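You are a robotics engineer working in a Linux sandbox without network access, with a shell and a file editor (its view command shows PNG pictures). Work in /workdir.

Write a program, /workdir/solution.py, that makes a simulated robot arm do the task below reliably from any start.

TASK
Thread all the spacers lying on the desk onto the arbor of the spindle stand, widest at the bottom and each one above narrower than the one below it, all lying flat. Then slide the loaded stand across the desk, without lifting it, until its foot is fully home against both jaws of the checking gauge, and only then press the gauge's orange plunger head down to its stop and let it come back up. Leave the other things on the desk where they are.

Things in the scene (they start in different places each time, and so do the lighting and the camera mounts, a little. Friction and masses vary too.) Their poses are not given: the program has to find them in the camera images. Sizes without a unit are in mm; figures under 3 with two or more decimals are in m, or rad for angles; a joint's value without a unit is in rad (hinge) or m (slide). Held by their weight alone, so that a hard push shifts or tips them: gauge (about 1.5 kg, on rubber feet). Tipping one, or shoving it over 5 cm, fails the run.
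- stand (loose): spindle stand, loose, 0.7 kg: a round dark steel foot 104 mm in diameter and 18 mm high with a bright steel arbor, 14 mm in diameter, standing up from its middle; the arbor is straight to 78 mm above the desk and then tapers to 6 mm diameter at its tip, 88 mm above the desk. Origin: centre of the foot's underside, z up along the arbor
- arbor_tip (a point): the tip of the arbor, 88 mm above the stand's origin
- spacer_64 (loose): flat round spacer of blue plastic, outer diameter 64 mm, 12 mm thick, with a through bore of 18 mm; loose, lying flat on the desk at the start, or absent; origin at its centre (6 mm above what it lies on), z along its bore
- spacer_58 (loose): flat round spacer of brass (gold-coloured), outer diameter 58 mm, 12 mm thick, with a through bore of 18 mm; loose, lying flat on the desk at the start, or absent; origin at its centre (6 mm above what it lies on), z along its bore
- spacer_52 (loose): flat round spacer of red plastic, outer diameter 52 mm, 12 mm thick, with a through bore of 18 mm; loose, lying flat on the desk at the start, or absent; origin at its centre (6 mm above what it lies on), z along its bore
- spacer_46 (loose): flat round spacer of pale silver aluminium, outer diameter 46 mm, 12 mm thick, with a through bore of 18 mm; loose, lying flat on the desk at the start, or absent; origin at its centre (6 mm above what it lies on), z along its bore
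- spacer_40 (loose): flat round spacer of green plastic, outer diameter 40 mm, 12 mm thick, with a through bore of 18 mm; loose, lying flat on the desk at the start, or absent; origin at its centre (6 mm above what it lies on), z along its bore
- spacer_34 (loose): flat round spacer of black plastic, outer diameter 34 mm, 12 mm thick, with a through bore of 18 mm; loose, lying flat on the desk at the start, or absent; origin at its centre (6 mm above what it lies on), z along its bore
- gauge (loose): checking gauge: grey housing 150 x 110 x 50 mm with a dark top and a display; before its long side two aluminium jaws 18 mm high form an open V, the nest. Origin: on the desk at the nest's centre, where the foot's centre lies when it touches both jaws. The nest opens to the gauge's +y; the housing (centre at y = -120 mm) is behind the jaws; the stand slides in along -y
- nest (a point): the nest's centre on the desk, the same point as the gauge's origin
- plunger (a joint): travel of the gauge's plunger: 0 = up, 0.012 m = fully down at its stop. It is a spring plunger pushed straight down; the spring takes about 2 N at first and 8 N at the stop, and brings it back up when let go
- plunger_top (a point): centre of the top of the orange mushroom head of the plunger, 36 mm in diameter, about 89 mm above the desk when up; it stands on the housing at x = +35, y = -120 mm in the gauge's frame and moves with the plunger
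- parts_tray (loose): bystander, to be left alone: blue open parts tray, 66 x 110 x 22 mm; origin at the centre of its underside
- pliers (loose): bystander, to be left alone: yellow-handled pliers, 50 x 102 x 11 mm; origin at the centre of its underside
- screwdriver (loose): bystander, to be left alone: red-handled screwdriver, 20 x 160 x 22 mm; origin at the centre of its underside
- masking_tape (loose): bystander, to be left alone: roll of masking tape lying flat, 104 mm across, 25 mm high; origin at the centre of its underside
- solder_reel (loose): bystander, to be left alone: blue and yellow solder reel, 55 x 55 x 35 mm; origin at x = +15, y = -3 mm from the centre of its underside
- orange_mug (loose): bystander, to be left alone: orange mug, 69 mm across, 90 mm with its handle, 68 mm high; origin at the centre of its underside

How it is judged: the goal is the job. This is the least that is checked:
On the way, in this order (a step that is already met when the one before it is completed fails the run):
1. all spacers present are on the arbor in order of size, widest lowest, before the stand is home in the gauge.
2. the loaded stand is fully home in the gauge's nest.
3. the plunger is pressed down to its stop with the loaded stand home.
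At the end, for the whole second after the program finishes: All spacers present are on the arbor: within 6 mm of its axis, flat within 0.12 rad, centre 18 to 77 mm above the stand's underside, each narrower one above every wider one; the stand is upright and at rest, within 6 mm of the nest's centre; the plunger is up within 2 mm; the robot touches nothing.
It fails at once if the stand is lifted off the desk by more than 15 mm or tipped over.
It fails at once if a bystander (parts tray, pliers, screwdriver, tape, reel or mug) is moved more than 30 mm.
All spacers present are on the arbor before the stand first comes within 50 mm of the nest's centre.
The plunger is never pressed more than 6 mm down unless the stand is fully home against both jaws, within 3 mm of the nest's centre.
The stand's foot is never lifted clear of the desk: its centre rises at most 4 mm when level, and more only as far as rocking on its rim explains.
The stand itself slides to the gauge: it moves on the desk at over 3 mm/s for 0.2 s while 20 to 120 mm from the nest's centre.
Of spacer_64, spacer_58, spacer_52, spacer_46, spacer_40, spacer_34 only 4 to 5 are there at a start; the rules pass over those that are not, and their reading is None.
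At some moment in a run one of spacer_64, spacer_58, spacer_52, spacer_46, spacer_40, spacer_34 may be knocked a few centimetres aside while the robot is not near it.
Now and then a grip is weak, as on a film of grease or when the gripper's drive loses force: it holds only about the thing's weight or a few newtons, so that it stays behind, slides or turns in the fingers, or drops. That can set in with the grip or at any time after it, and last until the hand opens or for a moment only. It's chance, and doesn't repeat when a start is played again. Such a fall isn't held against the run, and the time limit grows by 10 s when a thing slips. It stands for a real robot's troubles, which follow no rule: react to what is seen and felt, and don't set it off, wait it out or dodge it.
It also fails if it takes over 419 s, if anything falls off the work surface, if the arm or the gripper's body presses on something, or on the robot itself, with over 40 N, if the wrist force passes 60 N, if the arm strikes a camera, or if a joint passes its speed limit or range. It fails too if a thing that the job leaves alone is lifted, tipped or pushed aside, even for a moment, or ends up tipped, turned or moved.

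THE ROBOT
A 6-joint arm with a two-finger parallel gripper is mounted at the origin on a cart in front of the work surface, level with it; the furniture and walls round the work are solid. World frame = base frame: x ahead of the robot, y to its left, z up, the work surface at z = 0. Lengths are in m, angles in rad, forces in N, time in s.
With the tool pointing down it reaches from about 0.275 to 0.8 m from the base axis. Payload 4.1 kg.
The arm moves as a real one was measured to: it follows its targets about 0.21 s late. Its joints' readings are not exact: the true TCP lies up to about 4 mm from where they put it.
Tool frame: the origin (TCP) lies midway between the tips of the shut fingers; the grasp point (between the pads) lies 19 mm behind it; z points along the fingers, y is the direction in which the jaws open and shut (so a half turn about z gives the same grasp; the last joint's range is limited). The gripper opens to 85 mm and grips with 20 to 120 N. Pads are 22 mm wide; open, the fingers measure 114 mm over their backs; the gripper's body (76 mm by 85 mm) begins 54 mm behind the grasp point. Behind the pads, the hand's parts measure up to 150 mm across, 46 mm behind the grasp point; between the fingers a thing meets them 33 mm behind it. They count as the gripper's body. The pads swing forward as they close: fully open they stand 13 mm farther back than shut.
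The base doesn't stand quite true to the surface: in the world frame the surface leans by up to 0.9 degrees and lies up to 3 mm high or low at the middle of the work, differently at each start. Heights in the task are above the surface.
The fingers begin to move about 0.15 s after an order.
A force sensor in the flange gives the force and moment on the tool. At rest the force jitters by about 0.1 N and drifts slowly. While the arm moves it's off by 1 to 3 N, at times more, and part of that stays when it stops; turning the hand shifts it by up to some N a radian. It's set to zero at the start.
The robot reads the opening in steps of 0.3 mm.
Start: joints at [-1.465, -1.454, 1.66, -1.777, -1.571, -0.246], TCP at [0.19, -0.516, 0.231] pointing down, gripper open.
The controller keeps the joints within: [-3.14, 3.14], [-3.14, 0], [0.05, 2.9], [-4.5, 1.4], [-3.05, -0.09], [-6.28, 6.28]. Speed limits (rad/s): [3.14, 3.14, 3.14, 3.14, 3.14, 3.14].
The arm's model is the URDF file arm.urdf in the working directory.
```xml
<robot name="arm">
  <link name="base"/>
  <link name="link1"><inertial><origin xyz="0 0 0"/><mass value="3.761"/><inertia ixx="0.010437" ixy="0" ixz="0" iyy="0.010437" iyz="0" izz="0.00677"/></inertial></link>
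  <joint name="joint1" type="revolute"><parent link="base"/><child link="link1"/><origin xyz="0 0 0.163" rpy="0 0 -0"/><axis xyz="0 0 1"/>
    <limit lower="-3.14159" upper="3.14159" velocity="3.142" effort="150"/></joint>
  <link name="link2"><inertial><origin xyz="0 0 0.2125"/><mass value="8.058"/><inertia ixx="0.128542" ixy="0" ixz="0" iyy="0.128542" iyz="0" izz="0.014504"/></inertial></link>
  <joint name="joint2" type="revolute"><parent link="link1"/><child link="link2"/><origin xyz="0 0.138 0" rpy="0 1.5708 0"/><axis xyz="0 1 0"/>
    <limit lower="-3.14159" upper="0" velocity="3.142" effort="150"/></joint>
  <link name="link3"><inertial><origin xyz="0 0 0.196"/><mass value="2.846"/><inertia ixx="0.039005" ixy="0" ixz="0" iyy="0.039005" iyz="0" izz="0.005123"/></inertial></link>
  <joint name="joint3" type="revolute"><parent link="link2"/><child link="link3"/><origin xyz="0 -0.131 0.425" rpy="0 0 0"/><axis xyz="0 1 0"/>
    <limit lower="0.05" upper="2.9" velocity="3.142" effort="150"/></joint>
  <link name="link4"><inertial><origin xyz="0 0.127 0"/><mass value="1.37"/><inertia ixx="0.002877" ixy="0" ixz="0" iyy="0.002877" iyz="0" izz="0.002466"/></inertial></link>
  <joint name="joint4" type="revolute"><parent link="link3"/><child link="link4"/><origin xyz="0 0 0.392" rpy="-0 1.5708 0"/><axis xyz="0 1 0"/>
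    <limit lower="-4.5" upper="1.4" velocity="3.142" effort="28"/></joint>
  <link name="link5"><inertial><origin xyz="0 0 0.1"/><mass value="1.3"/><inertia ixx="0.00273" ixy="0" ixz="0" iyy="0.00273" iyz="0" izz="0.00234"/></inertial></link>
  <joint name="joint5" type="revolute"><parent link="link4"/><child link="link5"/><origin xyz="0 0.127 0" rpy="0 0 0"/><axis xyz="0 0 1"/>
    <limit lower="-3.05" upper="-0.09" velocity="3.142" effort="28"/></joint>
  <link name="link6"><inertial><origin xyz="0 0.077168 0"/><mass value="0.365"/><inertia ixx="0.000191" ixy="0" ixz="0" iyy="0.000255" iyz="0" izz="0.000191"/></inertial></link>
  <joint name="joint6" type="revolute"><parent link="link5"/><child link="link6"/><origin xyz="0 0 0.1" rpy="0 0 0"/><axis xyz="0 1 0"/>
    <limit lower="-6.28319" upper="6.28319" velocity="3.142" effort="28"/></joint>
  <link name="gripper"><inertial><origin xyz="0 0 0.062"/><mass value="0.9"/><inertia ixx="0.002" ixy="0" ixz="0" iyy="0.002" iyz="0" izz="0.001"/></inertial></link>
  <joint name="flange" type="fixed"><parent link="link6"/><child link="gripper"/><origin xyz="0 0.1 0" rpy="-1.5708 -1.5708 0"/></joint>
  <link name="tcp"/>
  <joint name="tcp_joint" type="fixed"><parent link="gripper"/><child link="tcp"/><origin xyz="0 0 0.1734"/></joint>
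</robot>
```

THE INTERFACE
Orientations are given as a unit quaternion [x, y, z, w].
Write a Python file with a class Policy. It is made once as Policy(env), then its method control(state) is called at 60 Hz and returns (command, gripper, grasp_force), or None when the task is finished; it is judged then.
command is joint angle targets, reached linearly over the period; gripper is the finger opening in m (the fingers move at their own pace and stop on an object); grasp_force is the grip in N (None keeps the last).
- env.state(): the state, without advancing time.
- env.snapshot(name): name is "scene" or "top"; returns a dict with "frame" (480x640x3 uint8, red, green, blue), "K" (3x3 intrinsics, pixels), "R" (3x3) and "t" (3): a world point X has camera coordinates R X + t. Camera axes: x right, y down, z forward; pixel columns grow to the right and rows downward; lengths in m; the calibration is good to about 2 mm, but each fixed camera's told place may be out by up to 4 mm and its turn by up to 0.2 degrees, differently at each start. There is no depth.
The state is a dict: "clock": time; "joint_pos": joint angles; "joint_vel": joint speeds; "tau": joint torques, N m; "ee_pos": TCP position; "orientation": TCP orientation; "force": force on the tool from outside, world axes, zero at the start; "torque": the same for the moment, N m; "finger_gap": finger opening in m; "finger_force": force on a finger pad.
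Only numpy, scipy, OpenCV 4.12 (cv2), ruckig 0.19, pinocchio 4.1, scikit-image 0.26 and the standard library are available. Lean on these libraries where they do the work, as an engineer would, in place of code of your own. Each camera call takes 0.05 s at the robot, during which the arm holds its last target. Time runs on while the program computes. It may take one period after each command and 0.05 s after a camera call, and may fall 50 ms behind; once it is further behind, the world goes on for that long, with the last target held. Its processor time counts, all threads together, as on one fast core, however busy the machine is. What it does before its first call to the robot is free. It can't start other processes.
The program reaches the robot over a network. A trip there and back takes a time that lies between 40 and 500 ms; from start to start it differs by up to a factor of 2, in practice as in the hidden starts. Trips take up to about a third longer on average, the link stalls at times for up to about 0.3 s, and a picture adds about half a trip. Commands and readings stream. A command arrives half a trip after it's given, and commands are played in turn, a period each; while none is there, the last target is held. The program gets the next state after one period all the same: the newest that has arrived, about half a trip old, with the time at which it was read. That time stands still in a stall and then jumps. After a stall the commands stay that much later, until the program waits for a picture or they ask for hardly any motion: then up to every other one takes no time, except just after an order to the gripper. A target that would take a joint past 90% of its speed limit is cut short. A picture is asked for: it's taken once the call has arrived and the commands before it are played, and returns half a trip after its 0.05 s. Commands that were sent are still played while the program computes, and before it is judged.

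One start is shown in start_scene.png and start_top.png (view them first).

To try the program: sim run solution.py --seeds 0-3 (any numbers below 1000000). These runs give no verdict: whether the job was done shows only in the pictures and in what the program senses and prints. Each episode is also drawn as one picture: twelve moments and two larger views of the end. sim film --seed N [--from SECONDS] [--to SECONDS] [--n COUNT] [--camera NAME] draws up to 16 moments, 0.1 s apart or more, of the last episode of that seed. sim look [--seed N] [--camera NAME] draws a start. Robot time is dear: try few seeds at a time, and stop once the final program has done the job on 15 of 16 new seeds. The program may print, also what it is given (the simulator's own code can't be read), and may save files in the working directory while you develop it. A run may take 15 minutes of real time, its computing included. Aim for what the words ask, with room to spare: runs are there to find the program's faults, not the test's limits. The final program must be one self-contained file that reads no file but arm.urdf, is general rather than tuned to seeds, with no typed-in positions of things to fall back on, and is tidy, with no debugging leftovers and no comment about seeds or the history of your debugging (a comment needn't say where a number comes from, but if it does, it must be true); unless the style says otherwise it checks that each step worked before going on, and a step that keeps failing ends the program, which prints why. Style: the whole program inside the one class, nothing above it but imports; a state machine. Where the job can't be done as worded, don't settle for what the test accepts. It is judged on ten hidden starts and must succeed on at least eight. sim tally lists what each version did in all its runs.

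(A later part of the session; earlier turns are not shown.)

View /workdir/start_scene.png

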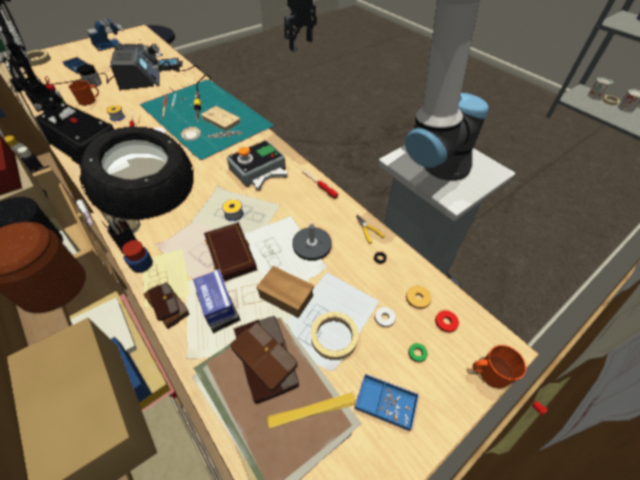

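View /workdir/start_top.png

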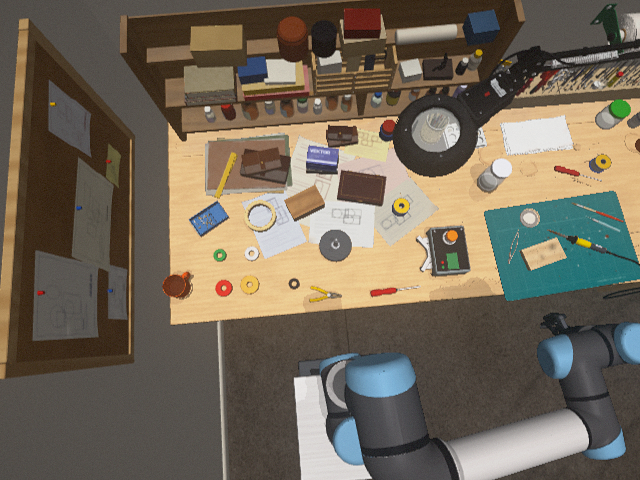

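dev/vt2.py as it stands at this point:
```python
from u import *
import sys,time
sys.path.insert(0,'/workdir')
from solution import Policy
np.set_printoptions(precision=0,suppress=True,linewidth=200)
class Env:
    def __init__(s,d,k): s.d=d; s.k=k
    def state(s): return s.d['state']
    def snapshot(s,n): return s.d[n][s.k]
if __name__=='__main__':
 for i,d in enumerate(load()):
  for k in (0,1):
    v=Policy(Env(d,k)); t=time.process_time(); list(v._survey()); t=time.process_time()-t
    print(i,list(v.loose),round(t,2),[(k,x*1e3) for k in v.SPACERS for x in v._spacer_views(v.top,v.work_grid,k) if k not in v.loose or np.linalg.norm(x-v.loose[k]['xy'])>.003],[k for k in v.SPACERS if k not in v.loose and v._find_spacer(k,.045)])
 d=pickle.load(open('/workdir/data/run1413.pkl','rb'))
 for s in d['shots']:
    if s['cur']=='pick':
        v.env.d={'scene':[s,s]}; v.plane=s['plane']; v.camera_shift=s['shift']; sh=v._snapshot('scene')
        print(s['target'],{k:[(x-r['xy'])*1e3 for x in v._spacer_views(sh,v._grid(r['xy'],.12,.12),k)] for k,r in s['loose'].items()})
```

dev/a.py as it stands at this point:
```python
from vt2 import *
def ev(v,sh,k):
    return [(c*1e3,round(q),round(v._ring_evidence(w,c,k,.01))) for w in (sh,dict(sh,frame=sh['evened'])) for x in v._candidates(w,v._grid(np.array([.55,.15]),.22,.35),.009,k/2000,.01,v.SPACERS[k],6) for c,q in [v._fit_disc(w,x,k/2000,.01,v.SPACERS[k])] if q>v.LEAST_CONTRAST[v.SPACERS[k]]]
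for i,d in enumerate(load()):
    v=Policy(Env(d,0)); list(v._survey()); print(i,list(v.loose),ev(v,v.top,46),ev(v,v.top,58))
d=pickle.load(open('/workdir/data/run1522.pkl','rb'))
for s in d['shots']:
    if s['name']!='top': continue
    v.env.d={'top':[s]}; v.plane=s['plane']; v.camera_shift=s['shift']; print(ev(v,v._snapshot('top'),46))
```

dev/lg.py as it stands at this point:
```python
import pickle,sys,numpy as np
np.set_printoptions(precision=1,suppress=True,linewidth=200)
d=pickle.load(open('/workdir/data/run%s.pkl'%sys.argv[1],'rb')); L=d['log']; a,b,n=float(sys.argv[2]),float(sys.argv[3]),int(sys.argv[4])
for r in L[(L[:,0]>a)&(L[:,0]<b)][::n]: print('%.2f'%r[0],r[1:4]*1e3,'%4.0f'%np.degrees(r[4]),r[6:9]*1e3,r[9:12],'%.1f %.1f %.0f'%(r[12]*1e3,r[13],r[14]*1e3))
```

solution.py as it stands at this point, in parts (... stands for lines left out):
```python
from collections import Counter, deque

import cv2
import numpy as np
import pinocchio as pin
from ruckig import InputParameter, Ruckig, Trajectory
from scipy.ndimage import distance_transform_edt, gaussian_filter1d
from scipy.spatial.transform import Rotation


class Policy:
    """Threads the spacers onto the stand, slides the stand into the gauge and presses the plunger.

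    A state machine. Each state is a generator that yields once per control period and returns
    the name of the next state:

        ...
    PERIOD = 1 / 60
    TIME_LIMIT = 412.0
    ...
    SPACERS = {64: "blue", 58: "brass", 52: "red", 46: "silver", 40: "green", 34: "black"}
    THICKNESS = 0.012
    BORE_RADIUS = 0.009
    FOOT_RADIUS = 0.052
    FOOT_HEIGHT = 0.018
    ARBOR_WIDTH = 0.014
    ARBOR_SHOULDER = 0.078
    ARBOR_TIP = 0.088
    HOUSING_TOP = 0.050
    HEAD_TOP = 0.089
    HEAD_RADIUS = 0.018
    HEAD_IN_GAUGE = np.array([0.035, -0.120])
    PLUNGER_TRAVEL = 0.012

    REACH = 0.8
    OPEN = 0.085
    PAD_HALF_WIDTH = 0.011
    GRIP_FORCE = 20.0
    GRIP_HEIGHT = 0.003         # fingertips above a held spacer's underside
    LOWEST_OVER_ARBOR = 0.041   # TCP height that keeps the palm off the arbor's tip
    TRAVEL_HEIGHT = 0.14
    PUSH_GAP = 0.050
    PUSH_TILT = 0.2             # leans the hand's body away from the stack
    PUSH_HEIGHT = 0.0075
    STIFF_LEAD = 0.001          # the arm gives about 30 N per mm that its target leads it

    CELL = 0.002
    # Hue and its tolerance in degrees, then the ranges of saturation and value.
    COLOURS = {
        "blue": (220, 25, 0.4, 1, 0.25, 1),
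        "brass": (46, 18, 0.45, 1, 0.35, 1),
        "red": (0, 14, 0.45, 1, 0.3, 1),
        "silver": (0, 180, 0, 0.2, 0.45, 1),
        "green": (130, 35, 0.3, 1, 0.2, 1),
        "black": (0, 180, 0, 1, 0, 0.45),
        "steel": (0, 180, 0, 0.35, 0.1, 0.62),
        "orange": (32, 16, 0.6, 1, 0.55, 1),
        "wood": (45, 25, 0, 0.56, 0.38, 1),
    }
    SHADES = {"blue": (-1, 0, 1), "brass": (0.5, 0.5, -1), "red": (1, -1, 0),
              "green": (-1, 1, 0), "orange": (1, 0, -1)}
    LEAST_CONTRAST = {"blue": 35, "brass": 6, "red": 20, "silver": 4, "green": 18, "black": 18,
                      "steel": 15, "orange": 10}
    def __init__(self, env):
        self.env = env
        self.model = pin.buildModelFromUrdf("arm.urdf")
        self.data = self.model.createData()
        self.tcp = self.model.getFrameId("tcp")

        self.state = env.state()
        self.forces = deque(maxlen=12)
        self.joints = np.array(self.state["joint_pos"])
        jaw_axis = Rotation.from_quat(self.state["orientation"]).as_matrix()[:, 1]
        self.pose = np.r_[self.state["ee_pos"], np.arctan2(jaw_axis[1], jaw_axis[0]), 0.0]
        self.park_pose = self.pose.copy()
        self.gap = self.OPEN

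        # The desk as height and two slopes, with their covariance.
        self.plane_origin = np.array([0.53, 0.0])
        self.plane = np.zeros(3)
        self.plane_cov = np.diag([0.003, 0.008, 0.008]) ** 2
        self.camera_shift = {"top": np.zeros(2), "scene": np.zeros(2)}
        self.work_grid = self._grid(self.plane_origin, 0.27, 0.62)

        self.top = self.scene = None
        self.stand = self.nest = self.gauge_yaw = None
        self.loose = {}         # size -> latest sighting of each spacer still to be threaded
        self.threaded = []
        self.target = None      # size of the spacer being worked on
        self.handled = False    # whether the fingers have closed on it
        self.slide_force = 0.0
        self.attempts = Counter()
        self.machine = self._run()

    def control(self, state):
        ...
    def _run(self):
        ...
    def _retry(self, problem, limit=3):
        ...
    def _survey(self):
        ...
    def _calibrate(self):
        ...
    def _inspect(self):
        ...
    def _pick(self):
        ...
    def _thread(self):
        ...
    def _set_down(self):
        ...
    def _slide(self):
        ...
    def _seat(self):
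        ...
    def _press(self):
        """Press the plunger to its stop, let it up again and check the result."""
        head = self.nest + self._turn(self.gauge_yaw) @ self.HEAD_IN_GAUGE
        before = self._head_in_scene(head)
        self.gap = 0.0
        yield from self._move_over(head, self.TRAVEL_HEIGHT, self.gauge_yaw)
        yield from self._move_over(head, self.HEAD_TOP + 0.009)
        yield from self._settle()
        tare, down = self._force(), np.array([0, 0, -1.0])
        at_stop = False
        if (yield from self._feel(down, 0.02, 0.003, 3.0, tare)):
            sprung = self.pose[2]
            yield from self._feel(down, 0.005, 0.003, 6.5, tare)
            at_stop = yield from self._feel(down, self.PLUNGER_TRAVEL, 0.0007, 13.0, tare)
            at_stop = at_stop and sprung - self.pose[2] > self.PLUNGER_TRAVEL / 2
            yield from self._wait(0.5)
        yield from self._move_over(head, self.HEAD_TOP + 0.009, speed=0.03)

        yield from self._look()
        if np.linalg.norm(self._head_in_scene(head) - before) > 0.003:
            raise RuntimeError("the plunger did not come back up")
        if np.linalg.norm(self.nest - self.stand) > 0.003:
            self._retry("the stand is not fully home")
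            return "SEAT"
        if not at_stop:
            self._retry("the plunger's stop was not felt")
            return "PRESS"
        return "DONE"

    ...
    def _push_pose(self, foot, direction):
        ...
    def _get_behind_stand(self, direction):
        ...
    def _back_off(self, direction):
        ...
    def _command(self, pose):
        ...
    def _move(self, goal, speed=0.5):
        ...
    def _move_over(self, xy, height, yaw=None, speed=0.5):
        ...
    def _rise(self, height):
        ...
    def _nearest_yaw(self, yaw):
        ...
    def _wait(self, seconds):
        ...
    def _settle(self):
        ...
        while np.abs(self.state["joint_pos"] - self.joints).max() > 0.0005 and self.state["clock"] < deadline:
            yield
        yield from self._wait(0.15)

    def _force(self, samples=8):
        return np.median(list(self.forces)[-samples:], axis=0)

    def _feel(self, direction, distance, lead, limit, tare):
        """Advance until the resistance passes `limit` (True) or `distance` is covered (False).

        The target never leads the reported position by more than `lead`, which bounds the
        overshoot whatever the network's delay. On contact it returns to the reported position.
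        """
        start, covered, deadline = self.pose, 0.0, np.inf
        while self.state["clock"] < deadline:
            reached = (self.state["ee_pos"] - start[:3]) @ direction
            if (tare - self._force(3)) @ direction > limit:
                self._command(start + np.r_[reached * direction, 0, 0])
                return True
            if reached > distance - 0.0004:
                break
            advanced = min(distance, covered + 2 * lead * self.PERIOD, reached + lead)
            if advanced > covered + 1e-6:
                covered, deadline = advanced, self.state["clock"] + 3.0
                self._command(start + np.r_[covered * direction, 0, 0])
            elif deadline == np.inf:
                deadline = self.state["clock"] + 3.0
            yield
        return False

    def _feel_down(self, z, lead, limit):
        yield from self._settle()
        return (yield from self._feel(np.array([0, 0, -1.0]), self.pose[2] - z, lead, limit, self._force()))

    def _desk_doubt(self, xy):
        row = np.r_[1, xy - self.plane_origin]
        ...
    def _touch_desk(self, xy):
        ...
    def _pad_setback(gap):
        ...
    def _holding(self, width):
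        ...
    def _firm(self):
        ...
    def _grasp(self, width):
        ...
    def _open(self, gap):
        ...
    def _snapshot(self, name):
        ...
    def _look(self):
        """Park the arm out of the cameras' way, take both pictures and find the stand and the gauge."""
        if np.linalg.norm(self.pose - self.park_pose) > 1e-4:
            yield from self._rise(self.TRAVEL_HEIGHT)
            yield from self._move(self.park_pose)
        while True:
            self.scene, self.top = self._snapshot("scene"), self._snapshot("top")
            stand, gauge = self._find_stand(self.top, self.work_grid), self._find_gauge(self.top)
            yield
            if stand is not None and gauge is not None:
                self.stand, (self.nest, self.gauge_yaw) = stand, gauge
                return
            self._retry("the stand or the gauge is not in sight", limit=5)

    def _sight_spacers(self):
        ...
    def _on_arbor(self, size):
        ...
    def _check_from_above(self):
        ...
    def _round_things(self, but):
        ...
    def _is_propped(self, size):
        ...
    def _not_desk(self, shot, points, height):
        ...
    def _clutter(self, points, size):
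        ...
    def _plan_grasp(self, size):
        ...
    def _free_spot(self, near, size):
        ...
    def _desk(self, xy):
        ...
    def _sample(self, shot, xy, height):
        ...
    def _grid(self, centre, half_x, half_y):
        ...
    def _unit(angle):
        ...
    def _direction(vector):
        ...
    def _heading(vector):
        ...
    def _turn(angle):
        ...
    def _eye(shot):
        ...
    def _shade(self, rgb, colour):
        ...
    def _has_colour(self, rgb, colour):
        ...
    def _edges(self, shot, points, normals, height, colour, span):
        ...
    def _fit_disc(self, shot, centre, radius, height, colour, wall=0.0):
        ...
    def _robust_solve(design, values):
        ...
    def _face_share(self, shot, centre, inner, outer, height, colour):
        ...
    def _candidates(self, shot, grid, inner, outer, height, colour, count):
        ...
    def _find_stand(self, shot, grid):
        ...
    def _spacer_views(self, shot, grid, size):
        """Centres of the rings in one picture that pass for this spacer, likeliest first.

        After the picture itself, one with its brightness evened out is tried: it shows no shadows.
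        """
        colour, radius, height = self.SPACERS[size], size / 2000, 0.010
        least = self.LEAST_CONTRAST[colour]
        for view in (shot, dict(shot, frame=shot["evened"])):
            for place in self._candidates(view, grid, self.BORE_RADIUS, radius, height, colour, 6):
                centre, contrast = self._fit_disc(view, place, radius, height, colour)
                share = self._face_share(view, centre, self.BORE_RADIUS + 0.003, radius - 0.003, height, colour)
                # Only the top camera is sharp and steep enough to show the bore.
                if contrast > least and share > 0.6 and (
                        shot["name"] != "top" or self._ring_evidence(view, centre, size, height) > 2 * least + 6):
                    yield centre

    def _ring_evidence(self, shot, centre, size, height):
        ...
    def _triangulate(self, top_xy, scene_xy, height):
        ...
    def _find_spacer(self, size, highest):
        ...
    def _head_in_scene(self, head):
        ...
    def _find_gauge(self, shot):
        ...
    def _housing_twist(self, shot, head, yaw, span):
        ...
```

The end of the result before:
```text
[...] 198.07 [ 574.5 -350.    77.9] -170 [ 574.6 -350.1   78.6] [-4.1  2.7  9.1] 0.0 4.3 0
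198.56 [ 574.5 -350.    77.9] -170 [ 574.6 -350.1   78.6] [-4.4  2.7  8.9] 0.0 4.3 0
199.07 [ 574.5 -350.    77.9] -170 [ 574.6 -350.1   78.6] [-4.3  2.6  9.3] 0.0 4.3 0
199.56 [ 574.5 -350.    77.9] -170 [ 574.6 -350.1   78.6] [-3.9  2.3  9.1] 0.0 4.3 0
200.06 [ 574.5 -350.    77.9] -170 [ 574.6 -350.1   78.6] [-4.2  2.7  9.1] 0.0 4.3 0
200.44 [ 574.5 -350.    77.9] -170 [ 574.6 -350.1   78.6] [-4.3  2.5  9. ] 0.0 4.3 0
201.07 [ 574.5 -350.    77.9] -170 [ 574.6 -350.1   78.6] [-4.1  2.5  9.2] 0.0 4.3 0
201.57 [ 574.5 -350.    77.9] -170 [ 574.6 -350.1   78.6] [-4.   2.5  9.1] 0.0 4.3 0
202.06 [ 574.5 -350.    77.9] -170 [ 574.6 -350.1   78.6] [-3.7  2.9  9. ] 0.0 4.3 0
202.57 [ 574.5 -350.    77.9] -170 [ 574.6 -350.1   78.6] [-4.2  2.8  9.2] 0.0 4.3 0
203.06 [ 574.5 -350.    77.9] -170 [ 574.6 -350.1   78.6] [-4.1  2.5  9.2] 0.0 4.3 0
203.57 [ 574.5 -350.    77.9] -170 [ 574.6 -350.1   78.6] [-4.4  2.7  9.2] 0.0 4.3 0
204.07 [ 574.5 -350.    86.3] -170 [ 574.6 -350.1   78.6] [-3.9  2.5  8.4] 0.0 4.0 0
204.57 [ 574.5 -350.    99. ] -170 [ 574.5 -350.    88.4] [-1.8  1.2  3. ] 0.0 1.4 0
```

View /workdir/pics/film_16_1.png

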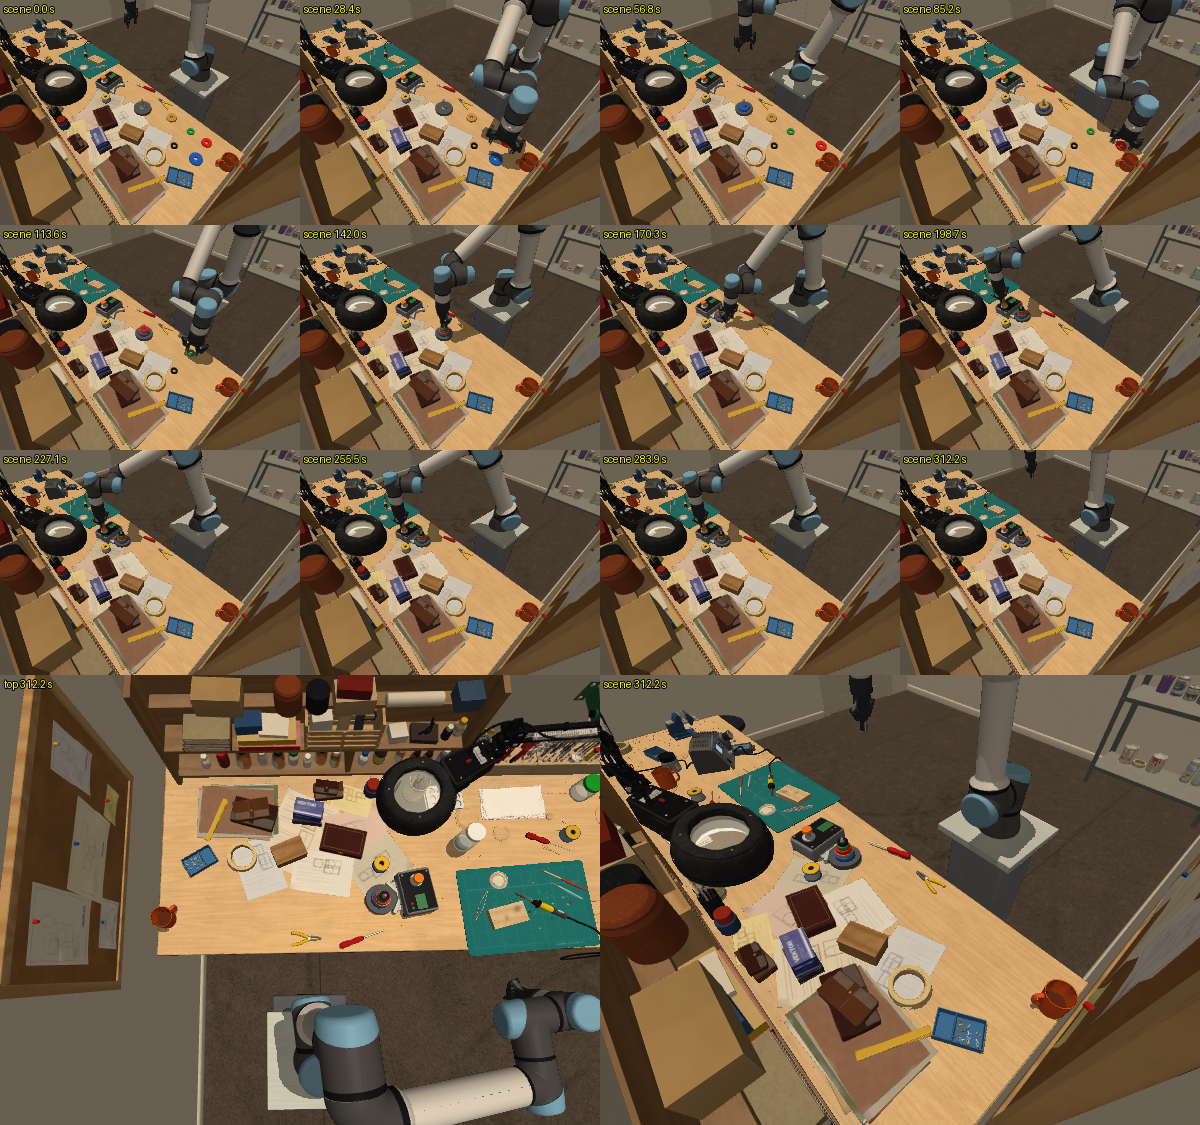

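```bash
cd /workdir; python3 - <<'E'
exec(open('dev/ed.py').read())
between('    def _feel(self','    def _feel_down','''    def _feel(self, direction, distance, lead, limit, tare):
        """Advance until the resistance passes `limit` (True) or `distance` is covered (False).

        The target leads the reported position by at most `lead` plus the arm's give under the load,
        which bounds the overshoot whatever the network's delay. On contact it returns to that position.
        """
        start, covered, deadline = self.pose, 0.0, self.state["clock"] + 3.0
        while self.state["clock"] < deadline:
            reached = (self.state["ee_pos"] - start[:3]) @ direction
            resistance = (tare - self._force(3)) @ direction
            if resistance > limit:
                self._command(start + np.r_[reached * direction, 0, 0])
                return True
            if reached > distance - 0.0004:
                break
            leash = reached + lead + max(resistance, 0) / self.ARM_STIFFNESS
            advanced = min(distance, covered + 2 * lead * self.PERIOD, leash)
            if advanced > covered + 1e-6:
                covered, deadline = advanced, self.state["clock"] + 3.0
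                self._command(start + np.r_[covered * direction, 0, 0])
            yield
        return False

''')
rep('''    STIFF_LEAD = 0.001          # the arm gives about 30 N per mm that its target leads it
''','''    ARM_STIFFNESS = 25e3        # N/m, roughly; it falls with reach
    STIFF_LEAD = 0.001          # how far the target may lead the arm towards something rigid
''')
between('''        if (yield from self._feel(down, 0.02''','''            yield from self._wait(0.5)''','''        if (yield from self._feel(down, 0.022, 0.0025, 4.5, tare)):
            sprung = self.pose[2]
            at_stop = yield from self._feel(down, self.PLUNGER_TRAVEL, 1.4 * self.STIFF_LEAD, 12.5, tare)
            at_stop = at_stop and sprung - self.pose[2] > self.PLUNGER_TRAVEL / 4
''')
rep('> 2 * least + 6):','> least + 20):')
rep('''                self.stand, (self.nest, self.gauge_yaw) = stand, gauge
''','''                self.stand, (nest, self.gauge_yaw) = stand, gauge
                if np.linalg.norm(stand - nest) > 0.12:
                    self.nest_trim = self._trim_from_jaws(self.top, nest, self.gauge_yaw)
                self.nest = nest + self.nest_trim
''')
rep('''        self.loose = {}  ''','''        self.nest_trim = np.zeros(2)
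        self.loose = {}  ''')
rep('''    HEAD_TOP = 0.089
''','''    JAW_ANGLE = np.radians(35)  # of each jaw's face to the housing's front
    HEAD_TOP = 0.089
''')
s+='''
    def _trim_from_jaws(self, shot, nest, yaw):
        """Correction that puts the nest's centre one foot radius from each jaw's bright top edge."""
        angles = yaw + np.pi / 2 + np.array([-1, 1]) * self.JAW_ANGLE
        along = np.arange(-0.014, 0.015, 0.001)
        offsets = []
        for normal, tangent in zip(self._unit(angles), self._unit(angles + np.pi / 2)):
            points = nest - self.FOOT_RADIUS * normal + along[:, None] * tangent
            offset, _ = self._edges(shot, points, np.tile(normal, (len(along), 1)), self.FOOT_HEIGHT, "silver", 0.004)
            offsets.append(trim_mean(offset, 0.2))
        trim = np.linalg.solve(self._unit(angles), offsets)
        return trim if np.linalg.norm(trim) < 0.003 else np.zeros(2)
'''
rep('from scipy.spatial.transform import Rotation\n','from scipy.spatial.transform import Rotation\nfrom scipy.stats import trim_mean\n')
done()
E
cat > dev/a.py <<'E'
from vt2 import *
for i,d in enumerate(load()):
    v=Policy(Env(d,0)); list(v._survey()); print(i,list(v.loose),np.round(v.nest_trim@v._turn(v.gauge_yaw)*1e3,1).tolist())
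E
python3 dev/a.py; cat solution.py dev/wrap.txt > dev/t.py; sim run dev/t.py --seeds 2-4
```

```text
0 [64, 58, 52, 46, 40] [0.1, -0.7]
1 [64, 58, 52, 46, 34] [0.5, -0.5]
2 [64, 52, 46, 40] [0.0, -1.3]
3 [64, 58, 52, 40, 34] [-1.1, -0.2]
4 [64, 52, 46, 40, 34] [-1.2, -1.0]
5 [64, 58, 40, 34] [0.2, -0.4]
6 [58, 52, 46, 40, 34] [-1.4, -1.0]
7 [64, 58, 46, 40, 34] [0.3, -0.7]
8 [58, 52, 46, 40] [-1.0, -1.0]
9 [64, 52, 40, 34] [-0.3, -1.0]
10 [64, 58, 40, 34] [-1.4, -1.0]
11 [58, 52, 40, 34] [-0.6, -0.3]
seed 2: ran (195.11 s, 1.83 s of it while the program computed)
  peaks (forces smoothed over 0.04 s; joint_speed as a share of its limit): {'wrist_N': 20.92, 'joint_speed': 0.59}
  printed:
      0.9 calibrate>INSPECT Fxy 10 Fz 19 stand [549.4 -10.6] nest [ 505.3 -270.8] -9.3 shift {'top': [-2.3, -2.6], 'scene': [-0.7, -8.9]}
     25.5 inspect>PICK Fxy 0 Fz 0 stand [547.  -13.1] nest [ 503.1 -273.4] -9.3 {64: [540, 357, 10], 58: [547, 149, 10], 52: [435, 153, 10], 46: [440, 265, 10], 34: [546, 270, 10]}
     26.6 pick>THREAD Fxy 7 Fz 12 64 plane [ 0.6  0.3 12.2] ff 22.0 gap 61.9
     42.2 thread>INSPECT Fxy 3 Fz 4 
     51.7 inspect>PICK Fxy 4 Fz 4 stand [546.6 -13.6] nest [ 503.4 -274. ] -9.4 {58: [546, 149, 10], 52: [434, 153, 10], 46: [439, 264, 10], 34: [518, 303, 10]}
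     56.1 pick>THREAD Fxy 5 Fz 10 58 plane [ 0.6  0.3 12.2] ff 21.4 gap 56.8
     66.3 thread>INSPECT Fxy 2 Fz 3 
     75.1 inspect>PICK Fxy 5 Fz 4 stand [546.6 -13.5] nest [ 503.3 -274. ] -9.3 {52: [434, 153, 10], 46: [439, 264, 10], 34: [517, 303, 10]}
     79.9 pick>THREAD Fxy 6 Fz 13 52 plane [ 0.6  0.3 12.2] ff 21.0 gap 51.0
     89.4 thread>INSPECT Fxy 3 Fz 3 
     98.6 inspect>PICK Fxy 4 Fz 4 stand [546.5 -13.6] nest [ 503.3 -274. ] -9.4 {46: [439, 264, 10], 34: [517, 303, 10]}
    103.0 pick>THREAD Fxy 5 Fz 10 46 plane [ 0.6  0.3 12.2] ff 20.5 gap 45.0
    112.8 thread>INSPECT Fxy 3 Fz 3 
    121.0 inspect>PICK Fxy 5 Fz 3 stand [546.6 -13.5] nest [ 503.3 -274. ] -9.4 {34: [517, 303, 10]}
    125.5 pick>THREAD Fxy 6 Fz 10 34 plane [ 0.6  0.3 12.2] ff 19.9 gap 32.0
    135.7 thread>INSPECT Fxy 4 Fz 2 
    143.4 inspect>SLIDE Fxy 4 Fz 3 stand [546.7 -13.5] nest [ 503.3 -274. ] -9.4 {}
    148.2 slide>SEAT Fxy 4 Fz 3 stand [ 507.4 -249.3] nest [ 503.7 -275.2] -9.4 Fs 2.5 shift [-1.9 -3.9]
    163.1 seat>PRESS Fxy 8 Fz 3 stand [ 504. -276.] nest [ 503.7 -275.3] -9.4
    178.3 press>DONE Fxy 9 Fz 20 stand [ 504.1 -276.1] nest [ 503.9 -275.2] -9.4
    Done at 193 s: threaded [64, 58, 52, 46, 34], stand home, plunger pressed.
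    saved 1737
seed 3: ran (173.16 s, 2.08 s of it while the program computed)
  peaks (forces smoothed over 0.04 s; joint_speed as a share of its limit): {'wrist_N': 19.57, 'joint_speed': 0.61}
  printed:
      0.8 calibrate>INSPECT Fxy 12 Fz 18 stand [497.9 -32.9] nest [ 494.1 -279.9] 1.7 shift {'top': [0.1, 1.5], 'scene': [-2.0, -1.5]}
     25.4 inspect>PICK Fxy 0 Fz 0 stand [498.1 -31.5] nest [ 494.2 -278.5] 1.7 {64: [534, 162, 10], 52: [433, 372, 10], 46: [438, 261, 10], 40: [446, 136, 10]}
     26.4 pick>THREAD Fxy 9 Fz 17 64 plane [-1.1  1.1  7.4] ff 22.0 gap 61.6
     41.2 thread>INSPECT Fxy 3 Fz 3 
     49.7 inspect>PICK Fxy 5 Fz 3 stand [498.  -31.4] nest [ 494.4 -278.8] 1.7 {52: [432, 372, 10], 46: [437, 260, 10], 40: [422, 209, 10]}
     54.3 pick>THREAD Fxy 11 Fz 15 52 plane [-1.  11.5  4.6] ff 21.3 gap 49.8
     69.4 thread>INSPECT Fxy 4 Fz 7 
     78.9 inspect>PICK Fxy 5 Fz 4 stand [499.  -31.2] nest [ 494.3 -278.5] 1.9 {46: [438, 261, 10], 40: [423, 209, 10]}
     83.2 pick>THREAD Fxy 4 Fz 11 46 plane [-1.  11.5  4.6] ff 20.5 gap 45.0
     93.5 thread>INSPECT Fxy 4 Fz 3 
    102.4 inspect>PICK Fxy 5 Fz 2 stand [499.1 -31.2] nest [ 494.1 -278.5] 1.9 {40: [423, 209, 10]}
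    106.5 pick>THREAD Fxy 5 Fz 10 40 plane [-1.  11.5  4.6] ff 20.2 gap 39.0
    116.4 thread>INSPECT Fxy 4 Fz 3 
    124.2 inspect>SLIDE Fxy 5 Fz 3 stand [499.3 -30.8] nest [ 494.1 -278.5] 1.9 {}
    128.6 slide>SEAT Fxy 4 Fz 4 stand [ 493.3 -253.6] nest [ 494.3 -281.1] 1.9 Fs 2.9 shift [ 0.3 -1.1]
    142.9 seat>PRESS Fxy 10 Fz 4 stand [ 494.6 -281.3] nest [ 494.2 -281.1] 1.9
    156.2 press>DONE Fxy 8 Fz 18 stand [ 494.6 -281.4] nest [ 494.3 -281.1] 1.9
    Done at 172 s: threaded [64, 52, 46, 40], stand home, plunger pressed.
    saved 1738
seed 4: ran (211.07 s, 2.05 s of it while the program computed)
  peaks (forces smoothed over 0.04 s; joint_speed as a share of its limit): {'wrist_N': 19.43, 'joint_speed': 0.61}
  printed:
      0.9 calibrate>INSPECT Fxy 10 Fz 17 stand [532.4 -28.7] nest [ 530.2 -257.3] -9.7 shift {'top': [7.2, -2.2], 'scene': [2.9, 1.7]}
     22.3 inspect>PICK Fxy 0 Fz 0 stand [539.6 -30.9] nest [ 537.4 -259.5] -9.7 {64: [552, 257, 10], 52: [458, 380, 10], 46: [549, 359, 10], 40: [558, 161, 10], 34: [441, 266, 10]}
     23.3 pick>THREAD Fxy 6 Fz 13 64 plane [ 4.6  0.3 -1.6] ff 22.2 gap 63.4
     40.0 thread>INSPECT Fxy 3 Fz 2 
     49.1 inspect>PICK Fxy 6 Fz 3 stand [539.4 -30.8] nest [ 537.3 -259.5] -9.8 {52: [458, 380, 10], 46: [549, 359, 10], 40: [558, 161, 10], 34: [441, 266, 10]}
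     53.8 pick>THREAD Fxy 6 Fz 14 52 plane [ 4.7 -3.5 -1.1] ff 21.0 gap 51.3
     67.3 thread>INSPECT Fxy 3 Fz 3 
     77.5 inspect>PICK Fxy 6 Fz 3 stand [539.5 -30.8] nest [ 537.4 -259.6] -9.8 {46: [549, 359, 10], 40: [558, 161, 10], 34: [441, 266, 10]}
    93 s: the fingers got no firm hold of spacer 46; trying again.
     81.8 pick>INSPECT Fxy 6 Fz 16 46 plane [ 4.7 -3.5 -1.1] ff 0.0 gap 64.6
     92.7 inspect>PICK Fxy 5 Fz 5 stand [539.5 -30.8] nest [ 537.4 -259.6] -9.8 {46: [549, 358, 10], 40: [558, 161, 10], 34: [441, 266, 10]}
     97.7 pick>THREAD Fxy 6 Fz 11 46 plane [ 4.7 -3.5 -1.1] ff 20.6 gap 44.1
    108.0 thread>INSPECT Fxy 3 Fz 3 
    117.4 inspect>PICK Fxy 4 Fz 3 stand [539.5 -30.8] nest [ 537.4 -259.6] -9.8 {40: [558, 161, 10], 34: [441, 266, 10]}
    121.8 pick>THREAD Fxy 5 Fz 6 40 plane [ 4.7 -3.5 -1.1] ff 20.2 gap 38.4
    131.8 thread>INSPECT Fxy 2 Fz 2 
    139.7 inspect>PICK Fxy 7 Fz 5 stand [539.5 -30.8] nest [ 537.4 -259.6] -9.8 {34: [441, 266, 10]}
    144.3 pick>THREAD Fxy 6 Fz 10 34 plane [ 4.7 -3.5 -1.1] ff 19.9 gap 32.9
    154.2 thread>INSPECT Fxy 3 Fz 2 
    161.5 inspect>SLIDE Fxy 7 Fz 4 stand [539.5 -30.7] nest [ 537.4 -259.6] -9.8 {}
    165.8 slide>SEAT Fxy 5 Fz 5 stand [ 541.6 -235. ] nest [ 537.8 -263.4] -9.8 Fs 2.8 shift [ 7.6 -6.1]
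    179.6 seat>PRESS Fxy 10 Fz 4 stand [ 538.2 -264.6] nest [ 537.9 -263.6] -9.8
    194.4 press>DONE Fxy 10 Fz 18 stand [ 538.2 -264.7] nest [ 537.9 -263.6] -9.8
    Done at 209 s: threaded [64, 52, 46, 40, 34], stand home, plunger pressed.
    saved 1740
seed 2 drawn, picture: /workdir/pics/film_19_2.png
seed 3 drawn, picture: /workdir/pics/film_19_3.png
seed 4 drawn, picture: /workdir/pics/film_19_4.png
3 run
```

View /workdir/pics/film_19_4.png

```bash
cd /workdir; sim tally | tail -4; python3 dev/lg.py 1740 88 92.7 10; echo; python3 dev/lg.py 1740 187 191 10;echo; python3 dev/lg.py 1740 199 206 15; echo; python3 dev/lg.py 1738 73.5 79 15
```

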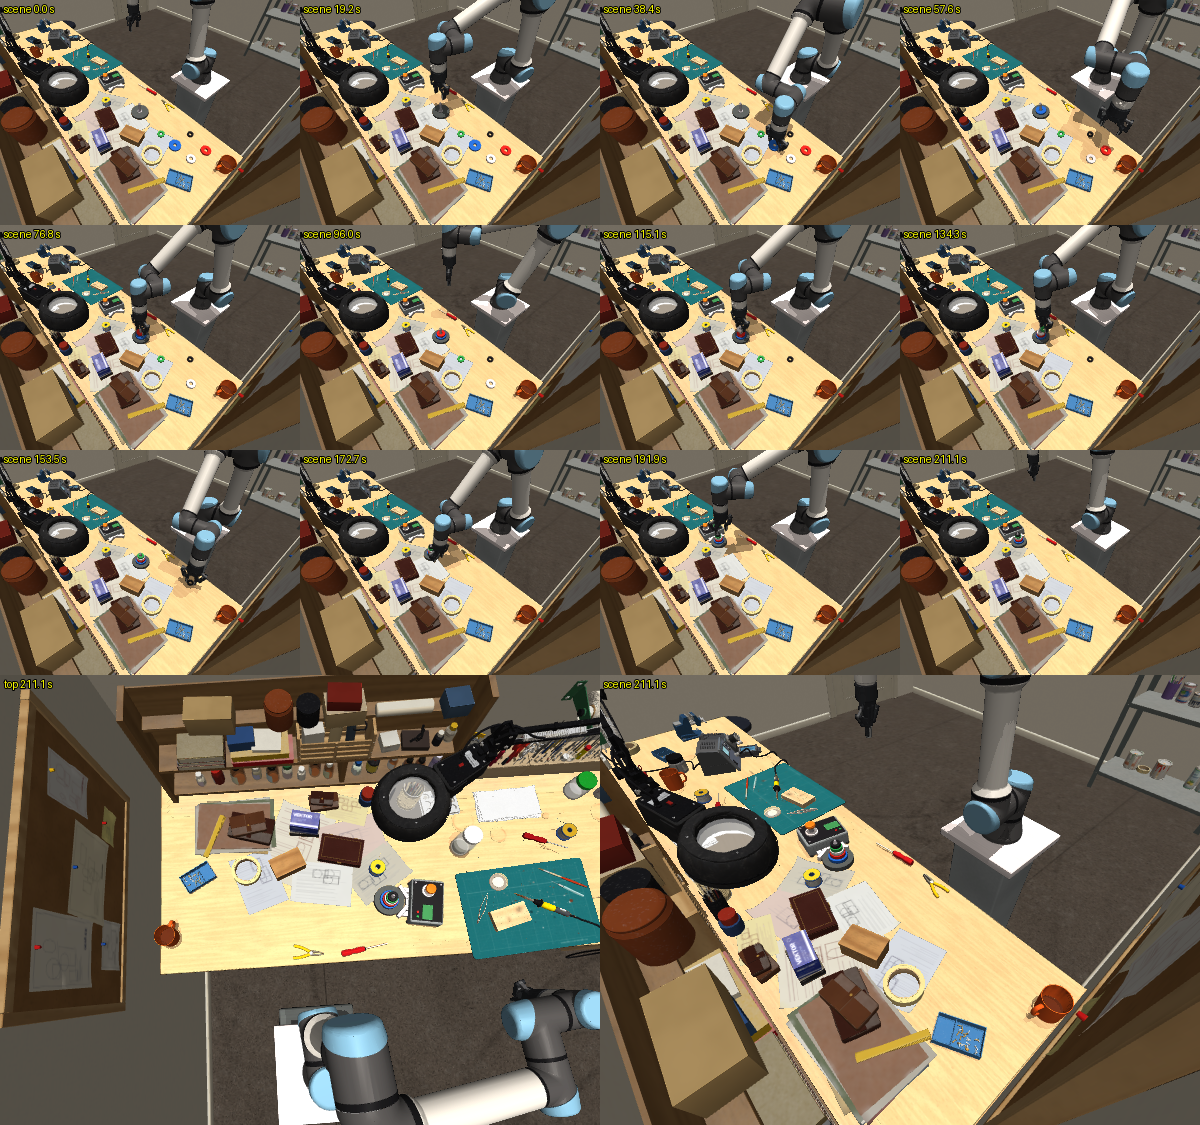

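```text
version 5, dev/t.py: 1 runs, on seeds 1; peak wrist force 15 N, highest fall 8 mm, largest shift of a thing to be left alone 0 mm
version 6, dev/t.py: 1 runs, on seeds 1; peak wrist force 15 N, highest fall 12 mm, largest shift of a thing to be left alone 0 mm
version 7, dev/t.py: 3 runs, on seeds 2-4; peak wrist force 21 N, highest fall 15 mm, largest shift of a thing to be left alone 0 mm
The program as it stands hasn't run.
88.01 [549.  359.   89.2]  -90 [549.  359.   89.2] [ 4.7 -0.6 -0.1] 66.1 0.0 66
88.18 [549.  359.   89.2]  -90 [549.  359.   89.2] [ 4.2 -0.4  0.7] 66.1 0.0 66
88.35 [549.  359.   81.3]  -90 [549.  359.   89.2] [ 4. -1.  1.] 66.1 0.0 66
88.53 [549.  359.   51.1]  -90 [549.  359.   89.2] [ 3.9 -1.6  0.9] 66.1 0.0 66
88.69 [549.  359.   17.9]  -90 [549.1 359.   87.2] [ 4.2 -1.1  0.7] 66.1 0.0 66
88.87 [549.  359.    5.2]  -90 [549.3 359.1  71.5] [ 2.9 -0.6  0.6] 66.1 0.0 66
89.03 [549.  359.    4.8]  -90 [549.4 359.1  42.5] [ 4.3 -0.8  0.4] 66.1 0.0 66
89.18 [549.  359.    4.8]  -90 [549.1 359.   19.1] [ 4.  -0.8  0.2] 66.1 0.0 66
89.37 [549.  359.    4.8]  -90 [548.9 358.9   7.6] [ 3.2 -1.3 -0.4] 66.1 0.0 66
89.50 [549.  359.    4.8]  -90 [549.  358.9   5.6] [ 3.9 -1.1  0.4] 66.1 0.0 66
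89.69 [549.  359.    4.8]  -90 [549.  359.    4.9] [ 4.1 -0.6  0.2] 66.1 0.0 66
89.84 [549.  359.    4.8]  -90 [549.  359.    4.8] [ 3.7 -1.   0.4] 66.1 0.0 38
90.03 [549.  359.    4.8]  -90 [549.  359.    4.8] [ 3.8 -1.   0.3] 66.1 0.0 38
90.18 [549.  359.    4.8]  -90 [549.  359.    4.8] [ 4.  -0.6  0.6] 66.1 0.0 38
90.33 [549.  359.    4.8]  -90 [549.  359.    4.8] [ 4.  -0.6  0.4] 55.3 0.0 38
90.53 [549.  359.    4.8]  -90 [549.1 359.    5. ] [ 4.2 -0.8  2.4] 44.1 20.9 38
90.70 [549.  359.    4.9]  -90 [549.  359.    4.9] [ 3.8 -0.6  0.5] 44.7 3.4 38
90.86 [549.  359.   13.6]  -90 [549.  359.    4.8] [ 4.  -0.3  0.5] 44.7 3.2 38
91.01 [549.  359.   29.6]  -90 [549.  359.    4.8] [ 3.7 -0.4  0.2] 44.7 3.1 38
91.17 [549.  359.   34.8]  -90 [548.9 358.9   6.2] [ 3.9  0.1 -0.3] 44.7 2.9 38
91.37 [549.  359.   34.8]  -90 [549.  358.9  17.2] [ 4.9 -0.7 -0.6] 38.7 0.0 38
91.52 [549.  359.   34.8]  -90 [549.1 359.   27.9] [ 4.2 -1.3  0.2] 38.1 0.0 38
91.67 [549.  359.   34.8]  -90 [549.1 359.   33.1] [ 3.6 -0.8 -0.7] 38.1 0.0 38
91.86 [549.  359.   34.8]  -90 [549.  359.   34.5] [ 3.7 -0.7 -0.7] 38.1 0.0 38
92.01 [549.  359.   34.8]  -90 [549.  359.   34.7] [ 3.8 -0.5 -0.2] 38.1 0.0 38
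92.17 [549.  359.   34.8]  -90 [549.  359.   34.8] [ 3.6 -0.7 -0.4] 38.1 0.0 66
92.37 [549.  359.   34.8]  -90 [549.  359.   34.8] [ 3.5 -0.6 -0.3] 38.1 0.0 66
92.52 [549.  359.   34.8]  -90 [549.  359.   34.8] [ 4. -1.  0.] 39.3 0.0 66
92.69 [549.  359.   34.8]  -90 [549.  359.   34.8] [ 3.6 -0.7 -0. ] 64.6 0.0 66

187.03 [ 545.7 -204.3    9.2] -188 [ 545.9 -203.2    9.2] [0.4 4.7 0.9] 50.1 1.1 50
187.19 [ 545.6 -204.6    9.2] -188 [ 545.9 -203.5    9.2] [0.2 4.8 0.7] 50.1 1.1 50
187.36 [ 545.6 -204.9    9.2] -188 [ 545.8 -203.8    9.2] [0.6 4.5 0.7] 50.1 1.1 50
187.53 [ 545.5 -205.1    9.2] -188 [ 545.8 -204.1    9.2] [0.7 4.7 0.6] 50.1 1.1 50
187.68 [ 545.5 -205.4    9.2] -188 [ 545.7 -204.3    9.2] [0.9 4.6 0.6] 50.1 1.1 50
187.82 [ 545.5 -205.7    9.2] -188 [ 545.7 -204.6    9.2] [0.5 4.8 0.9] 50.1 1.1 50
188.03 [ 545.4 -205.9    9.2] -188 [ 545.6 -204.9    9.2] [0.4 5.1 0.7] 50.1 1.1 50
188.18 [ 545.4 -206.3    9.2] -188 [ 545.6 -205.2    9.2] [0.7 5.  1.4] 50.1 1.1 50
188.34 [ 545.3 -206.5    9.2] -188 [ 545.5 -205.4    9.2] [0.2 5.  1.1] 50.1 1.1 50
188.53 [ 545.3 -206.8    9.2] -188 [ 545.5 -205.7    9.2] [0.5 5.3 1.1] 50.1 1.1 50
188.68 [ 545.2 -207.1    9.2] -188 [ 545.4 -206.     9.2] [0.5 5.  1.4] 50.1 1.1 50
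188.84 [ 545.2 -207.4    9.2] -188 [ 545.4 -206.3    9.2] [0.3 5.  0.9] 50.1 1.1 50
189.01 [ 545.1 -207.6    9.2] -188 [ 545.3 -206.6    9.2] [0.4 4.6 1.4] 50.1 1.1 50
189.18 [ 545.1 -207.9    9.2] -188 [ 545.3 -206.9    9.2] [0.4 5.3 0.8] 50.1 1.1 50
189.33 [ 545.  -208.2    9.2] -188 [ 545.3 -207.1    9.2] [0.6 5.6 1. ] 50.1 1.3 50
189.53 [ 545.  -208.4    9.2] -188 [ 545.2 -207.3    9.2] [1.4 5.9 1. ] 50.1 1.5 50
189.68 [ 544.9 -208.7    9.2] -188 [ 545.2 -207.5    9.2] [1.  6.5 1.2] 50.1 1.7 50
189.86 [ 544.9 -208.9    9.2] -188 [ 545.2 -207.7    9.2] [1.4 7.1 1.4] 50.1 2.1 50
190.01 [ 544.9 -209.1    9.2] -188 [ 545.2 -207.8    9.2] [1.6 8.1 1.9] 50.1 2.5 50
190.18 [ 545.3 -206.3    9.2] -188 [ 545.2 -208.     9.2] [2.  9.5 1.9] 50.1 3.0 50
190.35 [ 546.3 -198.4    9.2] -188 [ 545.2 -208.1    9.2] [ 2.2 10.5  2. ] 50.1 3.4 50
190.51 [ 546.7 -195.9    9.3] -188 [ 545.2 -207.7    9.2] [1.6 5.9 0.9] 50.1 1.8 50
190.69 [ 546.7 -195.9   15.4] -188 [ 545.6 -203.7    9.2] [-0.3  1.8 -0.1] 50.1 0.0 50
190.84 [ 546.7 -195.9   45. ] -188 [ 546.3 -198.7    9.3] [-0.5  1.3  0.1] 50.1 0.0 50

199.02 [ 551.9 -387.8   95.9] -190 [ 551.9 -387.8   98.3] [-0.1  2.1  0.1] 0.0 0.0 0
199.25 [ 551.9 -387.8   94.7] -190 [ 551.9 -387.8   97.2] [-0.7  1.4 -0.5] 0.0 0.0 0
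199.48 [ 551.9 -387.8   93.6] -190 [ 551.9 -387.8   96. ] [-0.3  1.6 -0.5] 0.0 0.0 0
199.76 [ 551.9 -387.8   92.5] -190 [ 551.9 -387.8   94.9] [-0.8  2.2  2.1] 0.0 0.9 0
200.02 [ 551.9 -387.8   91.3] -190 [ 551.9 -387.8   93.7] [-1.2  2.2  2.8] 0.0 1.2 0
200.27 [ 551.9 -387.8   90. ] -190 [ 552.  -387.8   92.6] [-1.2  1.9  3.4] 0.0 1.4 0
200.50 [ 551.9 -387.8   88.9] -190 [ 552.  -387.9   91.5] [-1.4  2.1  3.9] 0.0 1.7 0
200.77 [ 551.9 -387.8   87.7] -190 [ 551.9 -387.9   90.3] [-1.9  2.6  4.3] 0.0 2.0 0
201.00 [ 551.9 -387.8   89.5] -190 [ 551.9 -387.9   89.2] [-2.1  2.6  5.1] 0.0 2.2 0
201.27 [ 551.9 -387.8   88.8] -190 [ 551.9 -387.9   89.1] [-1.7  3.   4.9] 0.0 2.3 0
201.52 [ 551.9 -387.8   88.1] -190 [ 552.  -387.9   89.7] [-1.6  2.2  4.5] 0.0 2.1 0
201.77 [ 551.9 -387.8   87.6] -190 [ 552.  -387.9   89.1] [-1.5  3.3  4.5] 0.0 2.3 0
202.01 [ 551.9 -387.8   87. ] -190 [ 552.  -387.9   88.5] [-1.5  3.   4.6] 0.0 2.4 0
202.26 [ 551.9 -387.8   86.4] -190 [ 552.  -387.9   88. ] [-1.8  3.6  5.1] 0.0 2.5 0
202.52 [ 551.9 -387.8   85.8] -190 [ 552.  -387.9   87.4] [-1.7  3.3  5.4] 0.0 2.7 0
202.77 [ 551.9 -387.8   85.3] -190 [ 552.  -387.9   86.8] [-1.8  3.7  5.3] 0.0 2.8 0
203.02 [ 551.9 -387.8   84.7] -190 [ 552.  -387.9   86.3] [-2.2  3.6  6. ] 0.0 2.9 0
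203.25 [ 551.9 -387.8   84.2] -190 [ 552.  -387.9   85.8] [-1.9  3.8  6.5] 0.0 3.1 0
203.50 [ 551.9 -387.8   83.6] -190 [ 552.  -387.9   85.3] [-1.9  3.7  6.5] 0.0 3.2 0
203.77 [ 551.9 -387.8   83.1] -190 [ 552.  -387.9   84.7] [-2.1  3.4  7.4] 0.0 3.3 0
204.00 [ 551.9 -387.8   82.5] -190 [ 552.  -387.9   84.2] [-2.6  3.3  7.1] 0.0 3.5 0
204.25 [ 551.9 -387.8   82. ] -190 [ 552.  -387.9   83.7] [-3.4  2.7  8.1] 0.0 3.6 0
204.50 [ 551.9 -387.8   81.4] -190 [ 552.  -387.9   83.1] [-2.7  3.7  8.4] 0.0 3.7 0
204.77 [ 551.9 -387.8   81. ] -190 [ 552.  -388.    82.8] [-4.2  5.  11.8] 0.0 5.7 0
205.01 [ 551.9 -387.8   82.8] -190 [ 552.1 -388.    82.7] [-5.7  5.9 16.3] 0.0 7.9 0
205.24 [ 551.9 -387.8   82.8] -190 [ 552.  -388.    82.8] [-4.1  5.5 10.7] 0.0 5.3 0
205.52 [ 551.9 -387.8   86.2] -190 [ 552.  -387.9   83.3] [-2.9  3.5  7.8] 0.0 3.7 0
205.76 [ 551.9 -387.8   93.7] -190 [ 552.  -387.9   83.5] [-2.6  3.2  7.4] 0.0 3.6 0
205.99 [ 551.9 -387.8  101.2] -190 [ 551.9 -387.9   87.4] [-1.3  4.2  5.1] 0.0 2.7 0

73.51 [498.  -31.4  99. ]  -75 [497.9 -31.4  99. ] [-1.7 -0.2 -1.3] 49.8 21.3 44
73.76 [498.  -31.4  96.4]  -75 [497.9 -31.4  99. ] [-1.5 -0.5 -1.3] 49.8 21.3 44
74.00 [498.  -31.4  92.9]  -75 [498.  -31.4  98.5] [-1.8 -0.2 -1.4] 49.8 21.3 44
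74.26 [498.  -31.4  89.4]  -75 [497.9 -31.4  95.6] [-1.1 -0.  -1.2] 49.8 21.3 44
74.50 [498.  -31.4  85.9]  -75 [497.9 -31.4  92.3] [-1.6 -0.7 -0.4] 49.8 21.3 44
74.74 [498.  -31.4  82.4]  -75 [497.9 -31.4  88.9] [-1.5 -0.6 -0.4] 49.8 21.3 44
75.01 [498.  -31.4  78.9]  -75 [497.9 -31.4  85.3] [-1.7 -0.3 -0.6] 49.8 21.3 44
75.24 [498.  -31.4  75.4]  -75 [497.9 -31.4  82. ] [-1.4 -0.2 -0.9] 49.8 21.3 44
75.51 [498.  -31.4  71.9]  -75 [497.9 -31.5  78.4] [-4.4 -0.7  1.5] 49.8 21.5 44
75.75 [498.  -31.4  68.4]  -75 [497.8 -31.5  75.2] [-4.4 -0.8 -0.1] 49.8 21.3 44
76.00 [498.  -31.4  64.9]  -75 [497.7 -31.5  71.6] [-4.7 -1.5 -0. ] 49.8 21.4 44
76.25 [498.  -31.4  61.4]  -75 [497.7 -31.5  68.1] [-3.  -0.9  0.2] 49.8 21.4 44
76.50 [498.  -31.4  57.9]  -75 [497.8 -31.5  64.6] [-3.3 -0.9  0.1] 49.8 21.4 44
76.76 [498.  -31.4  54.6]  -75 [497.8 -31.5  61. ] [-3.1 -0.3 -0. ] 49.8 21.4 44
76.98 [498.  -31.4  51.1]  -75 [497.9 -31.5  57.9] [-2.4 -0.6 -0.5] 49.8 21.4 44
77.25 [498.  -31.4  47.8]  -75 [497.9 -31.5  54.3] [-1.9 -0.8 -0.8] 49.8 21.3 44
77.51 [498.  -31.4  44.4]  -75 [497.9 -31.5  50.8] [-2.3 -0.5 -0.7] 49.8 21.3 44
77.75 [498.  -31.4  41. ]  -75 [497.9 -31.4  47.5] [-1.9 -0.2 -1.2] 49.8 21.3 44
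78.00 [498.  -31.4  39.5]  -75 [497.9 -31.4  44.1] [-2.1  0.2 -1.1] 49.8 21.3 44
78.22 [498.  -31.4  39.5]  -75 [497.9 -31.4  41.1] [-1.9 -0.2 -1. ] 49.8 21.3 44
78.51 [498.  -31.4  39.5]  -75 [497.9 -31.4  39.6] [-1.7 -0.5 -0.5] 49.8 21.3 64
78.74 [498.  -31.4  39.5]  -75 [497.9 -31.4  39.5] [-2.  -0.6 -0.8] 49.8 21.3 64
```

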